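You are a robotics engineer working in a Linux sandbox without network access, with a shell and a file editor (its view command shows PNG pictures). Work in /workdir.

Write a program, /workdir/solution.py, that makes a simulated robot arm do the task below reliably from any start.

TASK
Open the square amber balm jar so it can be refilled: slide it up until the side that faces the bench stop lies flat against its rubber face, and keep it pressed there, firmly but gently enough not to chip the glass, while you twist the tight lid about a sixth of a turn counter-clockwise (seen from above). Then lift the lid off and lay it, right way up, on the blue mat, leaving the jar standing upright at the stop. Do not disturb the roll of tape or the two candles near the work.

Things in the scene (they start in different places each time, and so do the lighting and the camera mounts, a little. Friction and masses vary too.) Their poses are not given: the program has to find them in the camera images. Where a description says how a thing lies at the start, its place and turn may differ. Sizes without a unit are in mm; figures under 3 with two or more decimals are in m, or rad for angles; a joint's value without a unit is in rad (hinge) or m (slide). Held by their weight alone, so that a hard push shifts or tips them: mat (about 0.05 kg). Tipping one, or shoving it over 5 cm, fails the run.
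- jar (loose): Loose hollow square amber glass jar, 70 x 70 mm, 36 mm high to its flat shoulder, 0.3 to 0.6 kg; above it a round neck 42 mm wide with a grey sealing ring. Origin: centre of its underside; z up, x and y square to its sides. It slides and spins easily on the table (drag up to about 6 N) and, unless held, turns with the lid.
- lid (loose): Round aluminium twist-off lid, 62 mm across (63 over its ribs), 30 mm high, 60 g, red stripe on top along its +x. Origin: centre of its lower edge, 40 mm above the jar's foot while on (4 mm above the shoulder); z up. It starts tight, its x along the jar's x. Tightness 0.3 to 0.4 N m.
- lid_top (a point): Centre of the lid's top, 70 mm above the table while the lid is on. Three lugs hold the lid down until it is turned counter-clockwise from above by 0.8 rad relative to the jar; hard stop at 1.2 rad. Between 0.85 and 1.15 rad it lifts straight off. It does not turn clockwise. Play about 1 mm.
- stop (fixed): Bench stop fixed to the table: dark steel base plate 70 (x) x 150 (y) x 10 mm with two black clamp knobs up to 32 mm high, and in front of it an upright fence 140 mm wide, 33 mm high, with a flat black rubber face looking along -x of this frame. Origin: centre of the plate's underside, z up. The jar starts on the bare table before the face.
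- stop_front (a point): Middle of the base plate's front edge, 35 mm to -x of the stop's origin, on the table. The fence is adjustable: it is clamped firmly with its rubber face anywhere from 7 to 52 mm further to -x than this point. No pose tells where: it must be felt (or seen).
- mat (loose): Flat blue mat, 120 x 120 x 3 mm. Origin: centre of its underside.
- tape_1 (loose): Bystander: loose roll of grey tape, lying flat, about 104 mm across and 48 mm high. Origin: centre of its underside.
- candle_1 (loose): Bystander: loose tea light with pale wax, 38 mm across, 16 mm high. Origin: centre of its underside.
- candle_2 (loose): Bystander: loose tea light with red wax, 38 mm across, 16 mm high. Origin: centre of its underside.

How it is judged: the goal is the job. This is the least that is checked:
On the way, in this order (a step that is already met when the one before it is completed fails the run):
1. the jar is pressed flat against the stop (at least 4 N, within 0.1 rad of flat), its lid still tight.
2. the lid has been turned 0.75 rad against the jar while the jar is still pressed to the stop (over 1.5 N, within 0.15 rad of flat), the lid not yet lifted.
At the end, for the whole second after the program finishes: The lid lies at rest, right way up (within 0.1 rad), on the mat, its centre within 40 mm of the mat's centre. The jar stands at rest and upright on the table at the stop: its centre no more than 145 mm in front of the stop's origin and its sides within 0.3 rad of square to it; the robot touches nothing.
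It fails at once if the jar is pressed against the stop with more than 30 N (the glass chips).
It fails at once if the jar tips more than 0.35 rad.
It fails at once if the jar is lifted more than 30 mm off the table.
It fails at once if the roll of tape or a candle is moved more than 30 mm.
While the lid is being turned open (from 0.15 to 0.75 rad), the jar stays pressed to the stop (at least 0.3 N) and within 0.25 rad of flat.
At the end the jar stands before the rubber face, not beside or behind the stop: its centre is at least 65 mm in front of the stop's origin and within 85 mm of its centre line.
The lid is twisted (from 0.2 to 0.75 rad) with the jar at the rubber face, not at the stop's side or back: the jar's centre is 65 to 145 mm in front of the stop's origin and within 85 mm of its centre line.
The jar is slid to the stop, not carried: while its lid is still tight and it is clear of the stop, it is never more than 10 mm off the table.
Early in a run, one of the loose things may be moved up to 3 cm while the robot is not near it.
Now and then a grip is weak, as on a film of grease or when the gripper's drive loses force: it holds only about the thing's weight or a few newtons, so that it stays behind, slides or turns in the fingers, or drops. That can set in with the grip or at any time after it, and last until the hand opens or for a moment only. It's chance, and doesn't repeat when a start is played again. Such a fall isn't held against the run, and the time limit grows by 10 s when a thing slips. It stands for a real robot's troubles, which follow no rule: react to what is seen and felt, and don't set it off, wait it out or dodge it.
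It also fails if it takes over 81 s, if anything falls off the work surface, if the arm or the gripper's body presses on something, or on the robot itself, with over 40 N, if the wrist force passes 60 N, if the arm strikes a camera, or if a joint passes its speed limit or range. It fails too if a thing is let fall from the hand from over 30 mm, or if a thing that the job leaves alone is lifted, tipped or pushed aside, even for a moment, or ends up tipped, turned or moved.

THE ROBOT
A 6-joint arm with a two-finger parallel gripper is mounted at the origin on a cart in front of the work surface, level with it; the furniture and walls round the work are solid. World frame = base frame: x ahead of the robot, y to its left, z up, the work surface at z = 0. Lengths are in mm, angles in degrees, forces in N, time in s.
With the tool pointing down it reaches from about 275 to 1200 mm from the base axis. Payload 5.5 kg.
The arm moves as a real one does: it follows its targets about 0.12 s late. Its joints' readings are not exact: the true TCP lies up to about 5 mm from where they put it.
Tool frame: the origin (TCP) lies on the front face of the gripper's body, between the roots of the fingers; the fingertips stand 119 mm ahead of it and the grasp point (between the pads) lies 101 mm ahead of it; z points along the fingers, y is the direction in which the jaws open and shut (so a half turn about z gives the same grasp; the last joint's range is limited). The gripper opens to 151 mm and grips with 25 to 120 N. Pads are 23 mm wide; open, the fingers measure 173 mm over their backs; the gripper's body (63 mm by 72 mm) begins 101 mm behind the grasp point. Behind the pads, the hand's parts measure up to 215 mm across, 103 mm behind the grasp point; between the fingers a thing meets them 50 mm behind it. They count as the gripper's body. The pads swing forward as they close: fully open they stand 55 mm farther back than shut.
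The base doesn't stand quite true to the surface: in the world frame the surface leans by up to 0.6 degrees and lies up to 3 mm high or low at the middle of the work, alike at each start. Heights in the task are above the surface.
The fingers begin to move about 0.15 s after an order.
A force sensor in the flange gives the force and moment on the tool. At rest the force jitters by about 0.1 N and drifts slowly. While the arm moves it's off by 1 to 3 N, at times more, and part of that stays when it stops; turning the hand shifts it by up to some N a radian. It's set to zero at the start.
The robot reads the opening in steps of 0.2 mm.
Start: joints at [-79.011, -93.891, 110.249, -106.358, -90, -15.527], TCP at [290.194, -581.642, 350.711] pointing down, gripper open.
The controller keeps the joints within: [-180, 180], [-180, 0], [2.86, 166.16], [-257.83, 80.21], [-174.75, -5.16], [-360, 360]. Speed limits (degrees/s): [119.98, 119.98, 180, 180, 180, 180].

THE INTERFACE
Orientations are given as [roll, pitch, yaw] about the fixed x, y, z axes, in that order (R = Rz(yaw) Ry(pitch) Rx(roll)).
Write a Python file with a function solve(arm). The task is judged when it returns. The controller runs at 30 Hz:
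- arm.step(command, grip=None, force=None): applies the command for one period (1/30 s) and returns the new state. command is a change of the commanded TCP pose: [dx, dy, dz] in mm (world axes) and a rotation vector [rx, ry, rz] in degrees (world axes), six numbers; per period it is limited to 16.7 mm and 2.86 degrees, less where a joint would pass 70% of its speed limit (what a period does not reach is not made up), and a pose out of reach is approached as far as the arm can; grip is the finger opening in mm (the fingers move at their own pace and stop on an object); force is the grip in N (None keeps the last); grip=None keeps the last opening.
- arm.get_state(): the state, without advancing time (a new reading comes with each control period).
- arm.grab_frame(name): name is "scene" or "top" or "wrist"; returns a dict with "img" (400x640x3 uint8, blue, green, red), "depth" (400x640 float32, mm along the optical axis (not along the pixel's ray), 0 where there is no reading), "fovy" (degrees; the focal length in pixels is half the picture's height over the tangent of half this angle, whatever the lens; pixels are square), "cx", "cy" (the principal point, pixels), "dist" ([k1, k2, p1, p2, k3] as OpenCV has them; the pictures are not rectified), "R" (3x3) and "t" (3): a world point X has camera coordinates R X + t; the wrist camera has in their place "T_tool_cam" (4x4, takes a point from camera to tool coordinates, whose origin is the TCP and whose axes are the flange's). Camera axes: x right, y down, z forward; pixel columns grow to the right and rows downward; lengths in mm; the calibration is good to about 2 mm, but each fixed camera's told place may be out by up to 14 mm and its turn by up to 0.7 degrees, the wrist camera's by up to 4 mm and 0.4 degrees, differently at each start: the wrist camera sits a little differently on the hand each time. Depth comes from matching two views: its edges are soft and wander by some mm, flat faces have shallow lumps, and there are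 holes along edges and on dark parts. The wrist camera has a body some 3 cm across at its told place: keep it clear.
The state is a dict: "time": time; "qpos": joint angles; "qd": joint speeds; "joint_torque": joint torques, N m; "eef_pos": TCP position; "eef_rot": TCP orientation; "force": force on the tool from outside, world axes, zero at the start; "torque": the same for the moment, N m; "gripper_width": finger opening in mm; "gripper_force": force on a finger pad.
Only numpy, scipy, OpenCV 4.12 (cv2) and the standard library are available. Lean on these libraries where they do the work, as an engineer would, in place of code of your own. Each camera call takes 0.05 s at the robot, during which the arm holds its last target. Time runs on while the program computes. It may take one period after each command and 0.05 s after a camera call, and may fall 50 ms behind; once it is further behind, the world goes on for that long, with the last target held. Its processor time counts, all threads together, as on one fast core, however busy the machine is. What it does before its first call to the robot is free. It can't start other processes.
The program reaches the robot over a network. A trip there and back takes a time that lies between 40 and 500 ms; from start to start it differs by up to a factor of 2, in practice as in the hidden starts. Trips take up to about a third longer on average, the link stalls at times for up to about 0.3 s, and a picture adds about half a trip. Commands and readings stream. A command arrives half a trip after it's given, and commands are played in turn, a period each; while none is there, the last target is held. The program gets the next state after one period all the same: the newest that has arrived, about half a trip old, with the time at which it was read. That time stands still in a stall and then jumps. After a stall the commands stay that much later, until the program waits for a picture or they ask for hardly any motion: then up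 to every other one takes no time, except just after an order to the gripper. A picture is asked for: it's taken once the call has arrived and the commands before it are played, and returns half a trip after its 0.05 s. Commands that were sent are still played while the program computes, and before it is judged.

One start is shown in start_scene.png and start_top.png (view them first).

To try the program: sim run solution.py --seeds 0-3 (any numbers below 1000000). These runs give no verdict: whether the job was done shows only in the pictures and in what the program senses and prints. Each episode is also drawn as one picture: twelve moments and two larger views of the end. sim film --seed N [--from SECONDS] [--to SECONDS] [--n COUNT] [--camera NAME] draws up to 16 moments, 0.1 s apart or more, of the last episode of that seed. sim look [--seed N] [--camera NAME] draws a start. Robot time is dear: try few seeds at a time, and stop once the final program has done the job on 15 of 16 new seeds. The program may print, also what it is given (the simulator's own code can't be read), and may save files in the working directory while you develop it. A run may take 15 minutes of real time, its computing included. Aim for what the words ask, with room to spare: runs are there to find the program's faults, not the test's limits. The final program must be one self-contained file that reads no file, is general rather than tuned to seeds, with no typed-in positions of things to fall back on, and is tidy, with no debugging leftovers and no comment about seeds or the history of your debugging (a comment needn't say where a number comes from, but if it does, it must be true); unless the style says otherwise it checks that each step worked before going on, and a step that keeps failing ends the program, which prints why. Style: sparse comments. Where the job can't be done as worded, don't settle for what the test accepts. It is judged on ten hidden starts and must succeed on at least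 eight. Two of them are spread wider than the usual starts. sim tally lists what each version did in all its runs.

View /workdir/start_scene.png

View /workdir/start_top.png

```bash
cd /workdir; ls -la; sim --help; sim run --help; sim film --help; sim look --help; nproc; python3 -V
```

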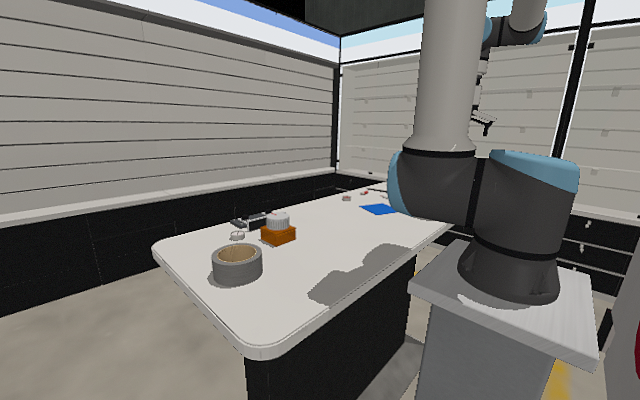

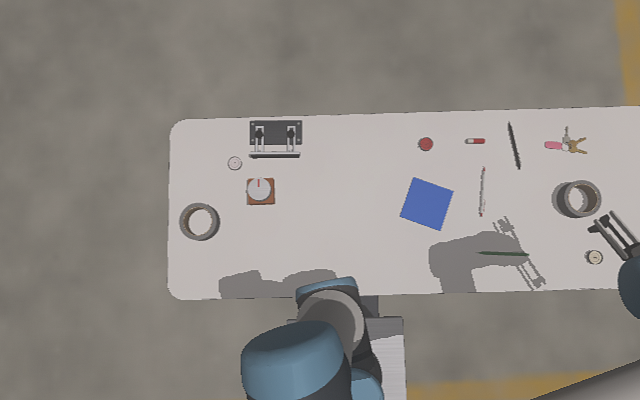

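```text
total 624
drwxr-xr-x  3 agent agent   4096 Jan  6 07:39 .
drwxr-xr-x 23 root  root    4096 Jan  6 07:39 ..
drwxr-xr-x  2 agent agent   4096 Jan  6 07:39 pics
-rw-r--r--  1 agent agent 361056 Jan  1  1970 start_scene.png
-rw-r--r--  1 agent agent 258961 Jan  1  1970 start_top.png
usage: sim [-h] {run,look,film,tally} ...

positional arguments:
  {run,look,film,tally}

options:
  -h, --help            show this help message and exit
usage: sim run [-h] [--seeds SEEDS] [--film] program

positional arguments:
  program

options:
  -h, --help     show this help message and exit
  --seeds SEEDS
  --film
usage: sim film [-h] [--seed SEED] [--from START] [--to STOP] [--n N]
                [--camera CAMERA]

options:
  -h, --help       show this help message and exit
  --seed SEED
  --from START
  --to STOP
  --n N
  --camera CAMERA
usage: sim look [-h] [--seed SEED] [--camera CAMERA]

options:
  -h, --help       show this help message and exit
  --seed SEED
  --camera CAMERA
4
Python 3.13.15
```

```bash
cd /workdir; for s in 0 1 2 3 4 5; do sim look --seed $s --camera top; done; sim look --seed 0 --camera wrist; ls pics; python3 -c "import cv2,scipy,numpy;print(cv2.__version__,scipy.__version__)"; python3 -c "import matplotlib"; sim tally
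```

```text
picture: /workdir/pics/look_1.png
picture: /workdir/pics/look_2.png
picture: /workdir/pics/look_3.png
picture: /workdir/pics/look_4.png
picture: /workdir/pics/look_5.png
picture: /workdir/pics/look_6.png
picture: /workdir/pics/look_7.png
look_1.png
look_2.png
look_3.png
look_4.png
look_5.png
look_6.png
look_7.png
4.12.0 1.16.1
no runs yet
Traceback (most recent call last):
  File "<string>", line 1, in <module>
    import matplotlib
ModuleNotFoundError: No module named 'matplotlib'
```

```bash
cd /workdir; python3 -c "
import cv2,numpy as np
I=[cv2.imread(f'pics/look_{i}.png') for i in range(1,7)]
print(I[0].shape)
cv2.imwrite('m.png',np.vstack([np.hstack(I[i:i+2]) for i in (0,2,4)]))"
```

View /workdir/m.png

View /workdir/pics/look_7.png

```text
(400, 640, 3)
```

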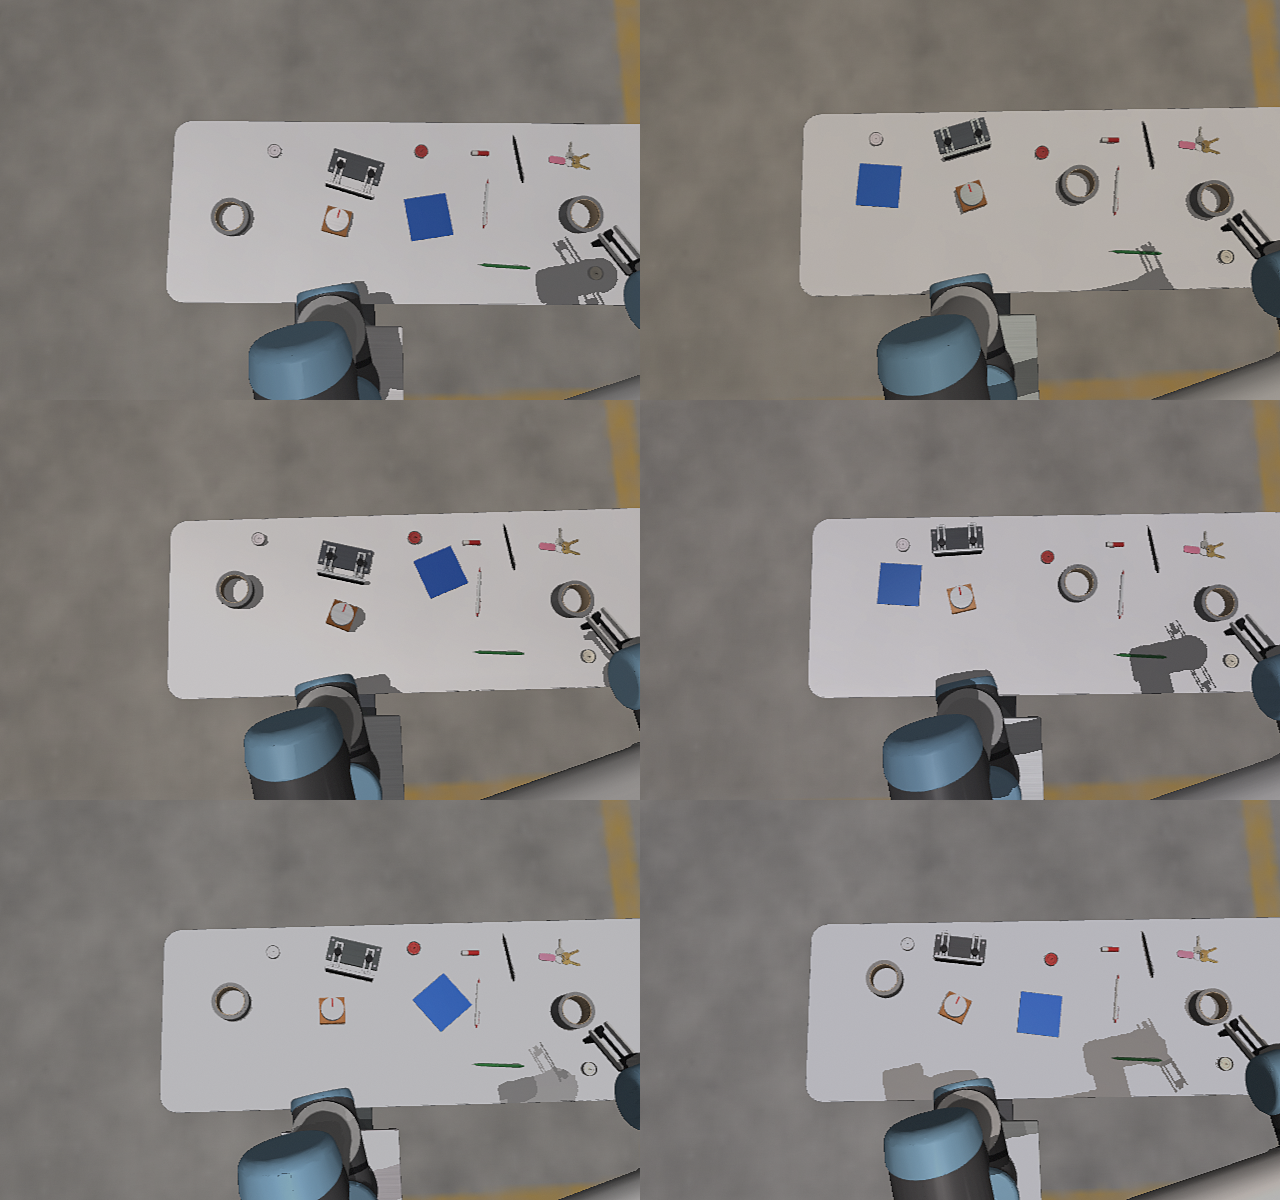

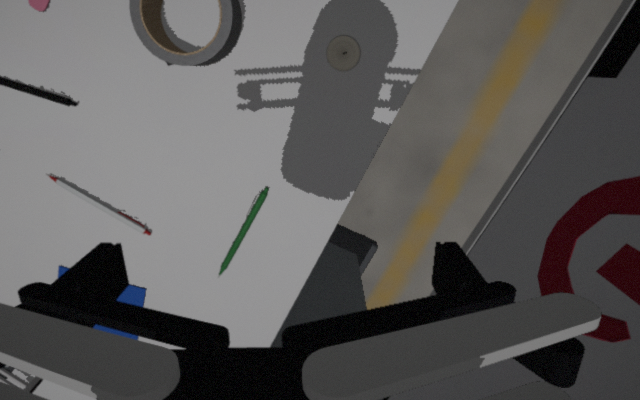

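```bash
cd /workdir; mkdir -p data; cat > probe.py <<'E'
import numpy as np, pickle, time
def solve(arm):
    s=arm.get_state(); print(s)
    out={'s':s}
    for n in ('top','scene','wrist'):
        f=arm.grab_frame(n); out[n]=f
        print(n,{k:v for k,v in f.items() if k not in('img','depth')}, arm.get_state()['time'])
    pickle.dump(out,open('/workdir/data/p0.pkl','wb'))
E
sim run probe.py --seeds 0; ls data pics
```

```text
seed 0: ran (1.64 s)
  peaks (forces smoothed over 0.04 s; joint_speed as a share of its limit): {'wrist_N': 0.04, 'joint_speed': 0.0}
  printed:
    {'time': 0.0, 'qpos': array([ -79.0110387 ,  -93.89067118,  110.24883884, -106.35809517,
            -90.00014752,  -15.527567  ]), 'qd': array([ 0.05766087, -0.02018046, -0.095825  , -0.05637021, -0.04706402,
           -0.03128347]), 'joint_torque': array([ 1.45328408e-01, -3.98118842e+01, -4.72979042e+01, -4.57894639e+00,
            2.04619879e-02,  1.34391702e-02]), 'eef_pos': array([ 290.19245301, -581.64023874,  350.70809479]), 'eef_rot': array([ 1.79999877e+02,  1.09336707e-04, -6.34834717e+01]), 'force': array([0., 0., 0.]), 'torque': array([-3.36451596e-05, -4.73398144e-04,  2.86363461e-04]), 'gripper_force': 0.0, 'gripper_width': 150.815}
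    top {'fovy': 44.55866382804166, 'cx': 322.0303211682286, 'cy': 192.60300677986658, 'dist': array([-0.00163527,  0.        ,  0.        ,  0.        ,  0.        ]), 'R': array([[-3.06818311e-03, -9.99995252e-01, -2.88350539e-04],
           [-9.88450366e-01,  3.07645039e-03, -1.51513727e-01],
           [ 1.51513895e-01, -1.79851663e-04, -9.88455111e-01]]), 't': array([  61.75403884,  518.32931   , 1311.56130596])} 0.1
    scene {'fovy': 74.0, 'cx': 321.1678317162578, 'cy': 201.88871446518576, 'dist': array([-0.03549028,  0.        ,  0.        ,  0.        ,  0.        ]), 'R': array([[-0.76271199, -0.64632184, -0.02320566],
           [-0.15171536,  0.2136857 , -0.96504967],
           [ 0.6286914 , -0.7325343 , -0.2610376 ]]), 't': array([378.09419169, 133.15339578, 571.38209166])} 0.2083
    wrist {'fovy': 54.64826550466101, 'cx': 321.5868384933938, 'cy': 198.35192449011473, 'dist': array([-0.03795465,  0.        ,  0.        ,  0.        ,  0.        ]), 'T_tool_cam': array([[ 8.18691847e-04, -9.41752834e-01, -3.36304816e-01,
             9.03590020e+01],
           [ 9.99999636e-01,  8.51744633e-04,  4.92369609e-05,
             2.22119095e+01],
           [ 2.40076775e-04, -3.36304734e-01,  9.41753189e-01,
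            -1.03111661e+02],
           [ 0.00000000e+00,  0.00000000e+00,  0.00000000e+00,
             1.00000000e+00]])} 0.325
1 run
data:
p0.pkl

pics:
look_1.png
look_2.png
look_3.png
look_4.png
look_5.png
look_6.png
look_7.png
```

```bash
cd /workdir; cat > probe.py <<'E'
import numpy as np, pickle, cv2
from scipy.spatial.transform import Rotation as Rot
def solve(arm):
    s=arm.get_state()
    pos=np.array(s['eef_pos']); yaw=s['eef_rot'][2]
    fr=[]
    def go(p,y,grip=None):
        nonlocal pos,yaw
        d=np.array(p)-pos; dy=y-yaw
        n=int(max(np.linalg.norm(d)/12,abs(dy)/2.5,8)*1.57)+1
        u=np.diff((1-np.cos(np.linspace(0,np.pi,n+1)))/2)
        for k in u: arm.step([*(d*k),0,0,dy*k],grip)
        pos=np.array(p,float); yaw=y
        for i in range(25): s=arm.step([0]*6)
        print(s['time'],s['eef_pos']-pos,s['eef_rot'],s['force'],s['gripper_width'])
    def snap():
        f=arm.grab_frame('wrist'); f['s']=arm.step([0]*6); fr.append(f)
    f=arm.grab_frame('top'); fr.append(f)
    hsv=cv2.cvtColor(f['img'],cv2.COLOR_BGR2HSV)
    m=cv2.inRange(hsv,(5,130,60),(20,255,255)); m[:,480:]=0;m[300:]=0
    m=cv2.morphologyEx(m,cv2.MORPH_CLOSE,np.ones((25,25),np.uint8))
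    n,l,st,c=cv2.connectedComponentsWithStats(m); i=1+np.argmax(st[1:,4]); u,v=c[i]
    fo=200/np.tan(np.radians(f['fovy']/2))
    r=f['R'].T@np.array([(u-f['cx'])/fo,(v-f['cy'])/fo,1]); o=-f['R'].T@f['t']
    J=o+r*(36-o[2])/r[2]; print(J)
    go([J[0]+30,J[1],300],-90); snap()
    go([J[0],J[1],240],-90); snap()
    go([J[0],J[1],240],0,100); snap()
    go([J[0],J[1],240],90,63); snap()
    go([J[0],J[1],300],90,0);go([J[0],J[1],300],90,0); snap()
    go([J[0]+30,J[1],300],90,151);go([J[0]+30,J[1],300],90,151); snap()
    pickle.dump(fr,open('/workdir/data/p1_%d.pkl'%int(J[0]),'wb'))
E
sim run probe.py --seeds 0-1; ls data pics
```

```text
seed 0: ran (17.84 s)
  peaks (forces smoothed over 0.04 s; joint_speed as a share of its limit): {'wrist_N': 2.18, 'joint_speed': 0.41}
  printed:
    [438.69730895  21.78954015  36.        ]
    3.7 [ 0.00303346 -0.00643226  0.00296838] [ 1.79999682e+02 -3.29921823e-04 -9.00008517e+01] [ 3.06481159 -1.54450661 -0.24222205] 150.815
    5.1167 [ 0.00136993 -0.00121279  0.00010446] [ 1.79999514e+02  4.94525587e-05 -9.00004301e+01] [ 3.01921181 -1.32026129  0.50398474] 150.815
    8.0 [ 0.00144407 -0.00110566  0.00048274] [ 1.79999841e+02  2.94240854e-04 -7.29073836e-06] [-6.73740765 -2.59587384  0.11941564] 100.037
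    10.8833 [ 0.00316913 -0.0012421   0.00209428] [ 1.79999748e+02 -3.06474551e-04  8.99997560e+01] [ -5.60053794 -12.79300305   0.55701282] 62.93
    12.325 [ 0.0041673  -0.00321505  0.0062071 ] [ 1.79999266e+02 -3.03782875e-05  8.99995064e+01] [ -5.49915032 -12.80575352  -0.62496677] 0.0
    13.5917 [ 1.42774942e-03 -1.48914878e-03  4.57584144e-05] [ 1.79999778e+02 -6.89936128e-05  8.99997650e+01] [ -5.41132464 -12.80531813  -0.62938836] 0.0
    15.0083 [ 0.0101879  -0.00375812  0.01302656] [1.79998435e+02 1.60921506e-04 8.99996879e+01] [-6.41825570e+00 -1.29479336e+01 -8.35067462e-03] 150.815
    16.275 [ 0.00170114 -0.00513226  0.00189341] [-1.79999886e+02 -4.30745975e-05  8.99994637e+01] [ -6.20813091 -12.97679998   0.07716504] 150.815
seed 1: ran (17.92 s)
  peaks (forces smoothed over 0.04 s; joint_speed as a share of its limit): {'wrist_N': 2.19, 'joint_speed': 0.41}
  printed:
    [465.09852084  30.83253304  36.        ]
    3.775 [0.00082988 0.00069793 0.00216595] [ 1.79999883e+02  5.63695572e-05 -9.00003028e+01] [-1.99870828 -1.12203248  0.19408287] 150.815
    5.2083 [-0.0001791  -0.00029413  0.00134973] [ 1.79999897e+02 -4.15979491e-04 -8.99999768e+01] [-1.77688478 -0.85742691  0.56971939] 150.815
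    8.1083 [-0.00217157  0.00096865 -0.00415801] [ 1.79999869e+02  4.79493969e-04 -1.18387987e-04] [1.9658696  4.81611148 0.33595806] 100.037
    11.0083 [0.0020708  0.00187012 0.00579838] [ 1.79999200e+02 -8.86453175e-05  9.00001633e+01] [-3.6005612   8.73279628  0.27606735] 62.93
    12.4417 [ 0.00016777 -0.00060294  0.00046573] [ 1.79999788e+02 -1.08190357e-04  8.99998890e+01] [-3.38995784  8.37080075 -0.21922535] 0.0
    13.7083 [-0.00318668  0.00156239 -0.00272919] [-1.79999707e+02 -1.16777645e-04  9.00002362e+01] [-3.62521392  8.35113726 -0.39406592] 0.0
    15.1417 [ 0.00742332 -0.00089349  0.01184725] [1.79998203e+02 3.38249475e-04 9.00003660e+01] [-4.04266897  8.84848283  0.07036527] 150.815
    16.4083 [-0.00204442  0.00127114  0.00019147] [ 1.79999795e+02 -2.12309529e-04  8.99998729e+01] [-4.29296549  8.78602359  0.27454312] 150.815
seed 0 drawn, picture: /workdir/pics/film_3_0.png
seed 1 drawn, picture: /workdir/pics/film_3_1.png
2 run
data:
p0.pkl
p1_438.pkl
p1_465.pkl

pics:
film_3_0.png
film_3_1.png
look_1.png
look_2.png
look_3.png
look_4.png
look_5.png
look_6.png
look_7.png
```

```bash
cd /workdir; python3 -c "
import cv2,numpy as np,pickle
fr=pickle.load(open('data/p1_438.pkl','rb'))
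I=[f['img'] for f in fr[1:]]
cv2.imwrite('m.png',np.vstack([np.hstack(I[i:i+2]) for i in (0,2,4)]))
I=[cv2.applyColorMap(np.clip((f['depth']-150)/300*255,0,255).astype('uint8'),cv2.COLORMAP_TURBO)*(f['depth']>0)[...,None].astype('uint8') for f in fr[1:]]
cv2.imwrite('d.png',np.vstack([np.hstack(I[i:i+2]) for i in (0,2,4)]))
for f in fr[1:]: print(f['s']['torque'],f['s']['force'])
"
```

View /workdir/m.png

View /workdir/d.png

```text
[-0.0601934  -0.09746323 -0.00805703] [ 2.94732187 -1.56420624 -0.19556967]
[-0.05770206 -0.11055442 -0.00488469] [ 3.21886404 -1.35686777  0.54288113]
[-0.10841547  0.2265626   0.06199671] [-6.73949413 -2.487732    0.23525808]
[-0.45129445  0.19563404  0.13204804] [ -5.40174833 -13.20777066   0.17564287]
[-0.45675959  0.18780863  0.13350638] [ -5.22495512 -12.93562696  -0.54302442]
[-0.45595397  0.21496263  0.13244945] [ -6.35024296 -13.08171365  -0.16736779]
```

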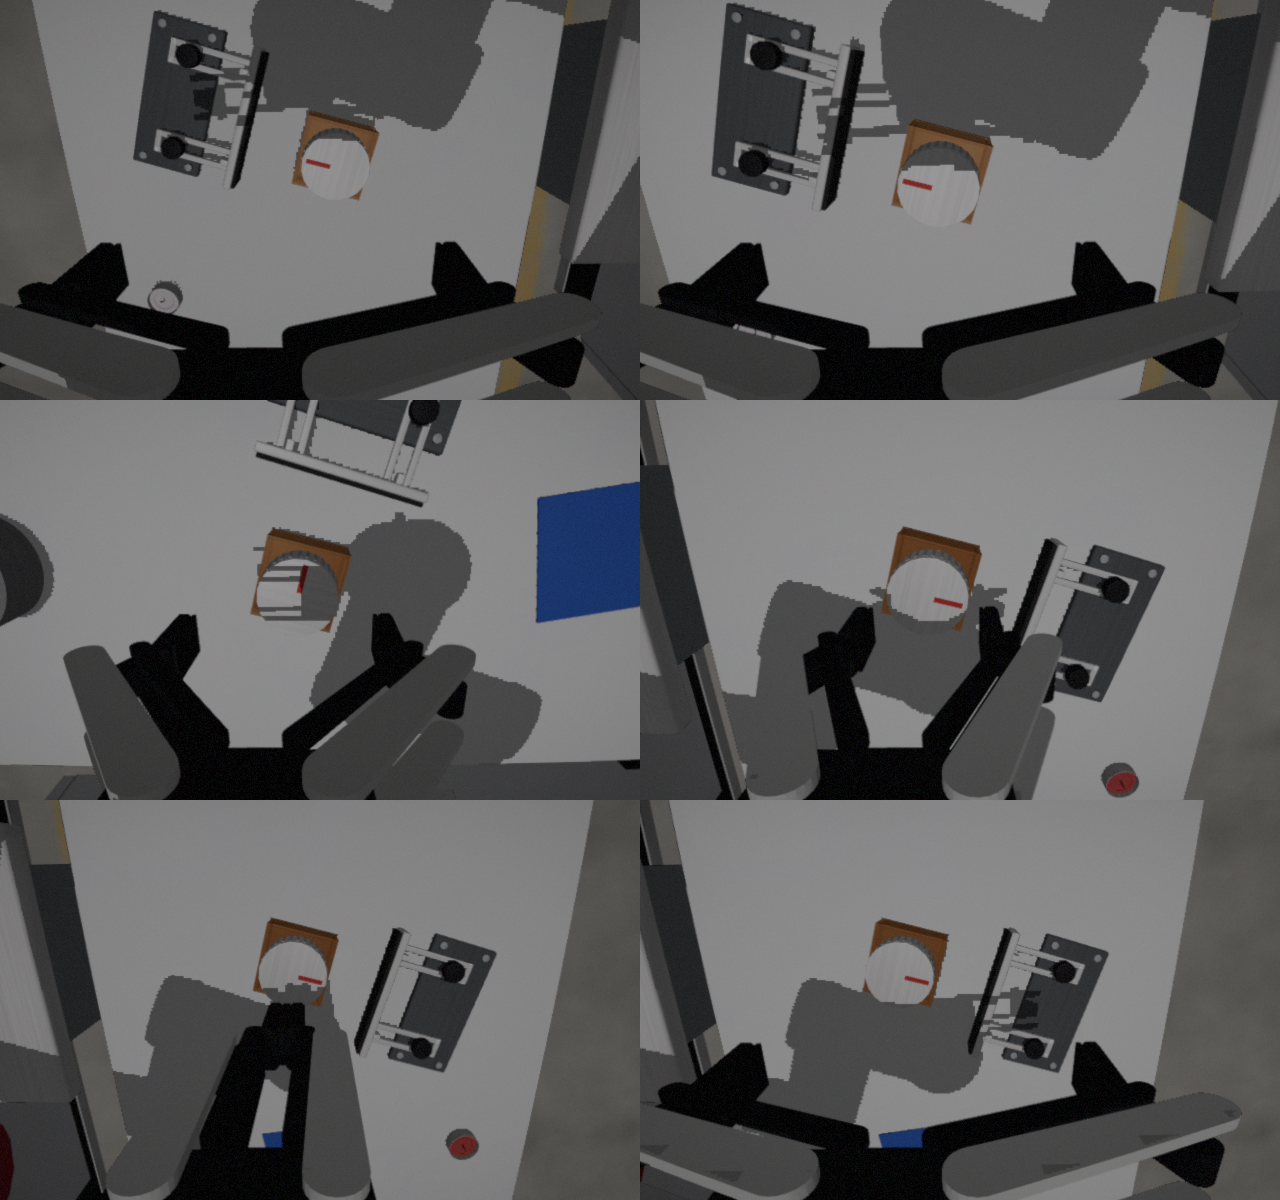

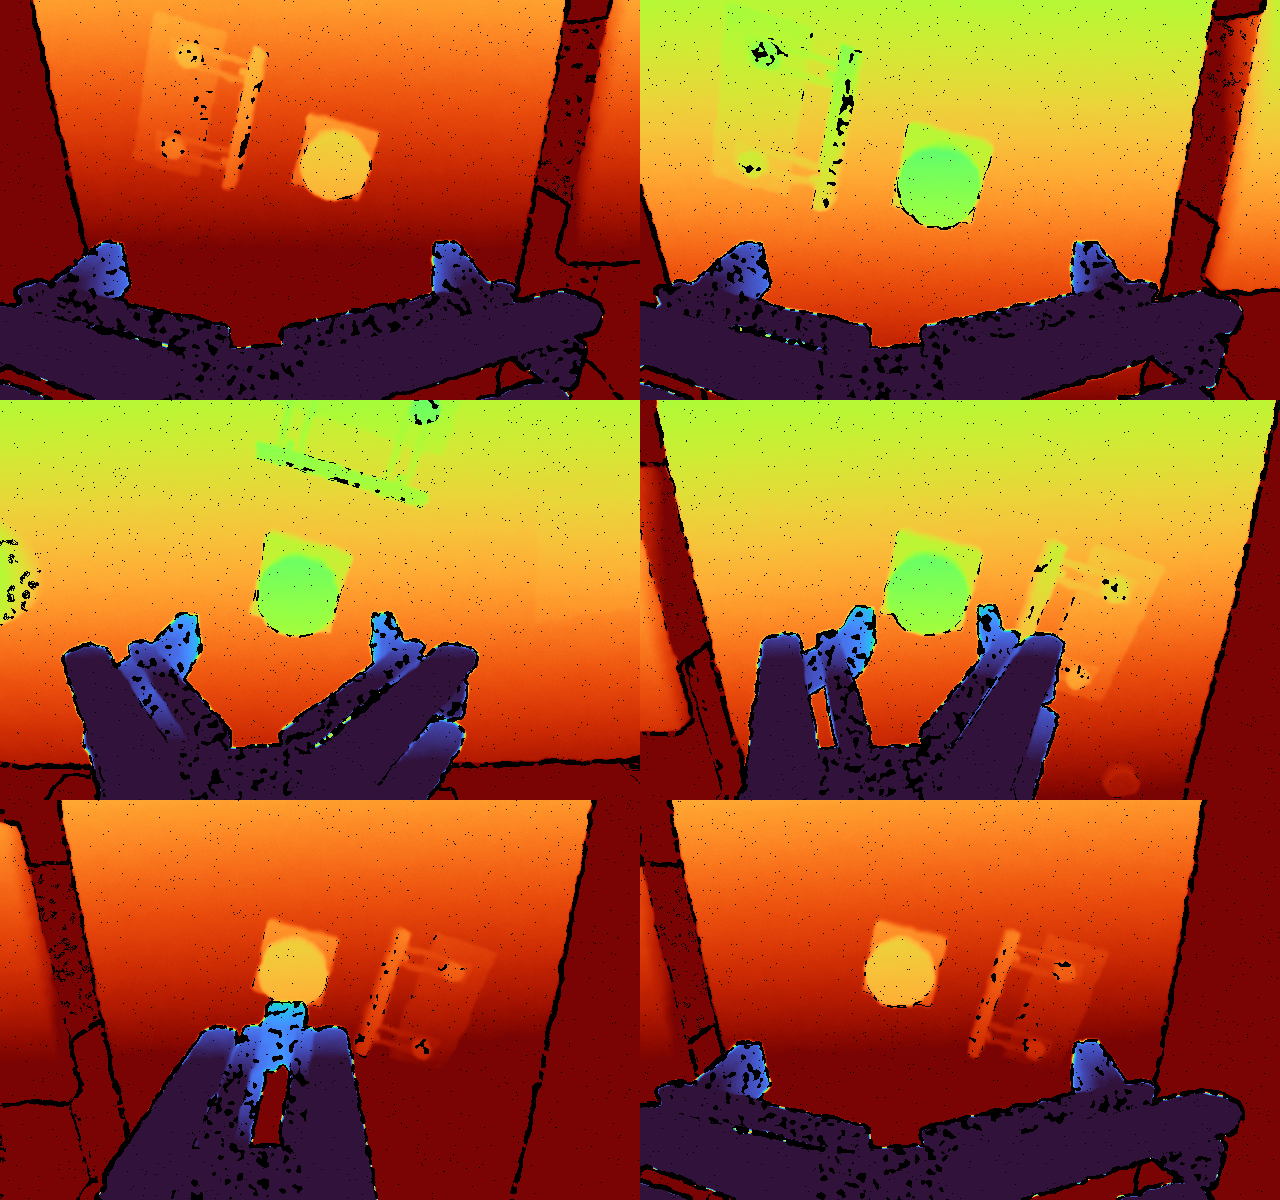

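```bash
cd /workdir; cat > an.py <<'E'
import cv2,numpy as np,pickle,sys
from scipy.spatial.transform import Rotation as Rot
def cloud(f,tool=False):
    fo=200/np.tan(np.radians(f['fovy']/2)); K=np.array([[fo,0,f['cx']],[0,fo,f['cy']],[0,0,1]])
    uv=np.stack(np.meshgrid(np.arange(640.),np.arange(400.)),-1).reshape(-1,1,2)
    r=cv2.undistortPoints(uv,K,f['dist']).reshape(400,640,2); r=np.dstack([r,np.ones((400,640))])
    P=r*f['depth'][...,None]
    if 'R' in f: return (P-f['t'])@f['R']
    T=f['T_tool_cam']; P=P@T[:3,:3].T+T[:3,3]
    if tool: return P
    return P@Rot.from_euler('xyz',f['s']['eef_rot'],degrees=True).as_matrix().T+f['s']['eef_pos']
if __name__=='__main__':
  ims=[]
  for fn in ('p1_438','p1_465'):
    fr=pickle.load(open(f'data/{fn}.pkl','rb'))
    for f in fr:
        P=cloud(f); ok=f['depth']>0
        m=ok&(abs(P[...,2])<(25 if 'R' in f else 8))
        for it in range(4):
            Q=P[m]; c=np.linalg.lstsq(np.c_[Q[:,0]-450,Q[:,1],np.ones(len(Q))],Q[:,2],rcond=None)[0]
            h=P[...,2]-(c[0]*(P[...,0]-450)+c[1]*P[...,1]+c[2]); m=ok&(abs(h)<2.5*h[m].std())
        L=ok&(abs(h-70)<4)&(np.hypot(P[...,0]-450,P[...,1]-25)<70)
        print(np.round(c,4),h[m].std().round(2),'lid',L.sum(),P[L].mean(0).round(1),h[L].mean().round(1),h[L].std().round(2))
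        if 'R' not in f:
            T=cloud(f,True); g=ok&(T[...,2]<135)&(abs(T[...,0])<15)&(abs(T[...,1])<90)
            print('   w',f['s']['gripper_width'],np.percentile(T[g][:,2],[99,99.7,99.9]))
        else: ims.append(np.hstack([cv2.resize(x[90:290,160:480],None,fx=2,fy=2,interpolation=0) for x in (f['img'],cv2.applyColorMap(np.clip((h+10)*3,0,255).astype('uint8'),cv2.COLORMAP_TURBO))]))
  cv2.imwrite('m.png',np.vstack(ims))
E
python3 an.py
```

View /workdir/m.png

```text
[-9.1000e-03  2.8000e-03  6.7105e+00] 3.58 lid 192 [447.8  22.8  75.7] 68.9 1.87
[-0.0034  0.0031 -2.4102] 0.83 lid 3350 [434.7  20.4  68. ] 70.3 1.02
   w 150.815 [61.19244262 70.14892614 76.73434622]
[-0.0035  0.003  -1.8447] 0.75 lid 4860 [433.6  20.3  68.5] 70.3 0.95
   w 150.815 [60.31560171 67.65466308 75.64531502]
[-0.0123  0.0052 -1.9647] 0.82 lid 4717 [432.8  18.   68.6] 70.2 0.95
   w 100.037 [ 98.03014661 110.91001758 124.19131664]
[-0.0158 -0.0035 -1.8731] 0.75 lid 4779 [435.3  16.8  68.6] 70.3 0.93
   w 62.93 [107.70716489 119.10943155 128.52206701]
[-0.0157 -0.0035 -2.2219] 0.83 lid 3174 [435.1  17.4  68.2] 70.3 1.01
   w 0.0 [111.3047752  120.26745038 127.91892109]
[-0.0155 -0.0039 -2.0528] 0.83 lid 3305 [434.8  16.4  68.3] 70.2 0.97
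   w 150.815 [61.76263619 69.7652507  82.41693277]
[-0.007   0.0103 -4.5451] 3.59 lid 230 [468.7  25.9  65.7] 70.1 2.16
[-0.0071  0.0036  1.2843] 0.84 lid 3490 [481.6   9.6  70.6] 69.5 0.91
   w 150.815 [61.40535147 69.41446254 74.18129134]
[-0.0073  0.0033  1.0678] 0.75 lid 5042 [480.5  10.1  70.5] 69.6 0.84
   w 150.815 [62.96153923 73.75310156 82.89177542]
[-0.0127  0.0021  1.2127] 0.79 lid 4888 [478.   12.2  70.3] 69.5 0.83
   w 100.037 [100.20767474 113.85715924 125.39978125]
[-0.0115 -0.0041  1.2921] 0.75 lid 3962 [472.9   9.6  70.5] 69.5 0.88
   w 62.93 [109.85928837 121.51393323 130.59542112]
[-0.0115 -0.0039  1.5454] 0.82 lid 2773 [477.8  11.4  70.8] 69.6 1.01
   w 0.0 [111.72540299 122.13400435 129.21549727]
[-0.0115 -0.0042  1.6334] 0.82 lid 3120 [475.9   8.3  70.8] 69.5 0.91
   w 150.815 [62.44537085 72.45673605 83.27282487]
```

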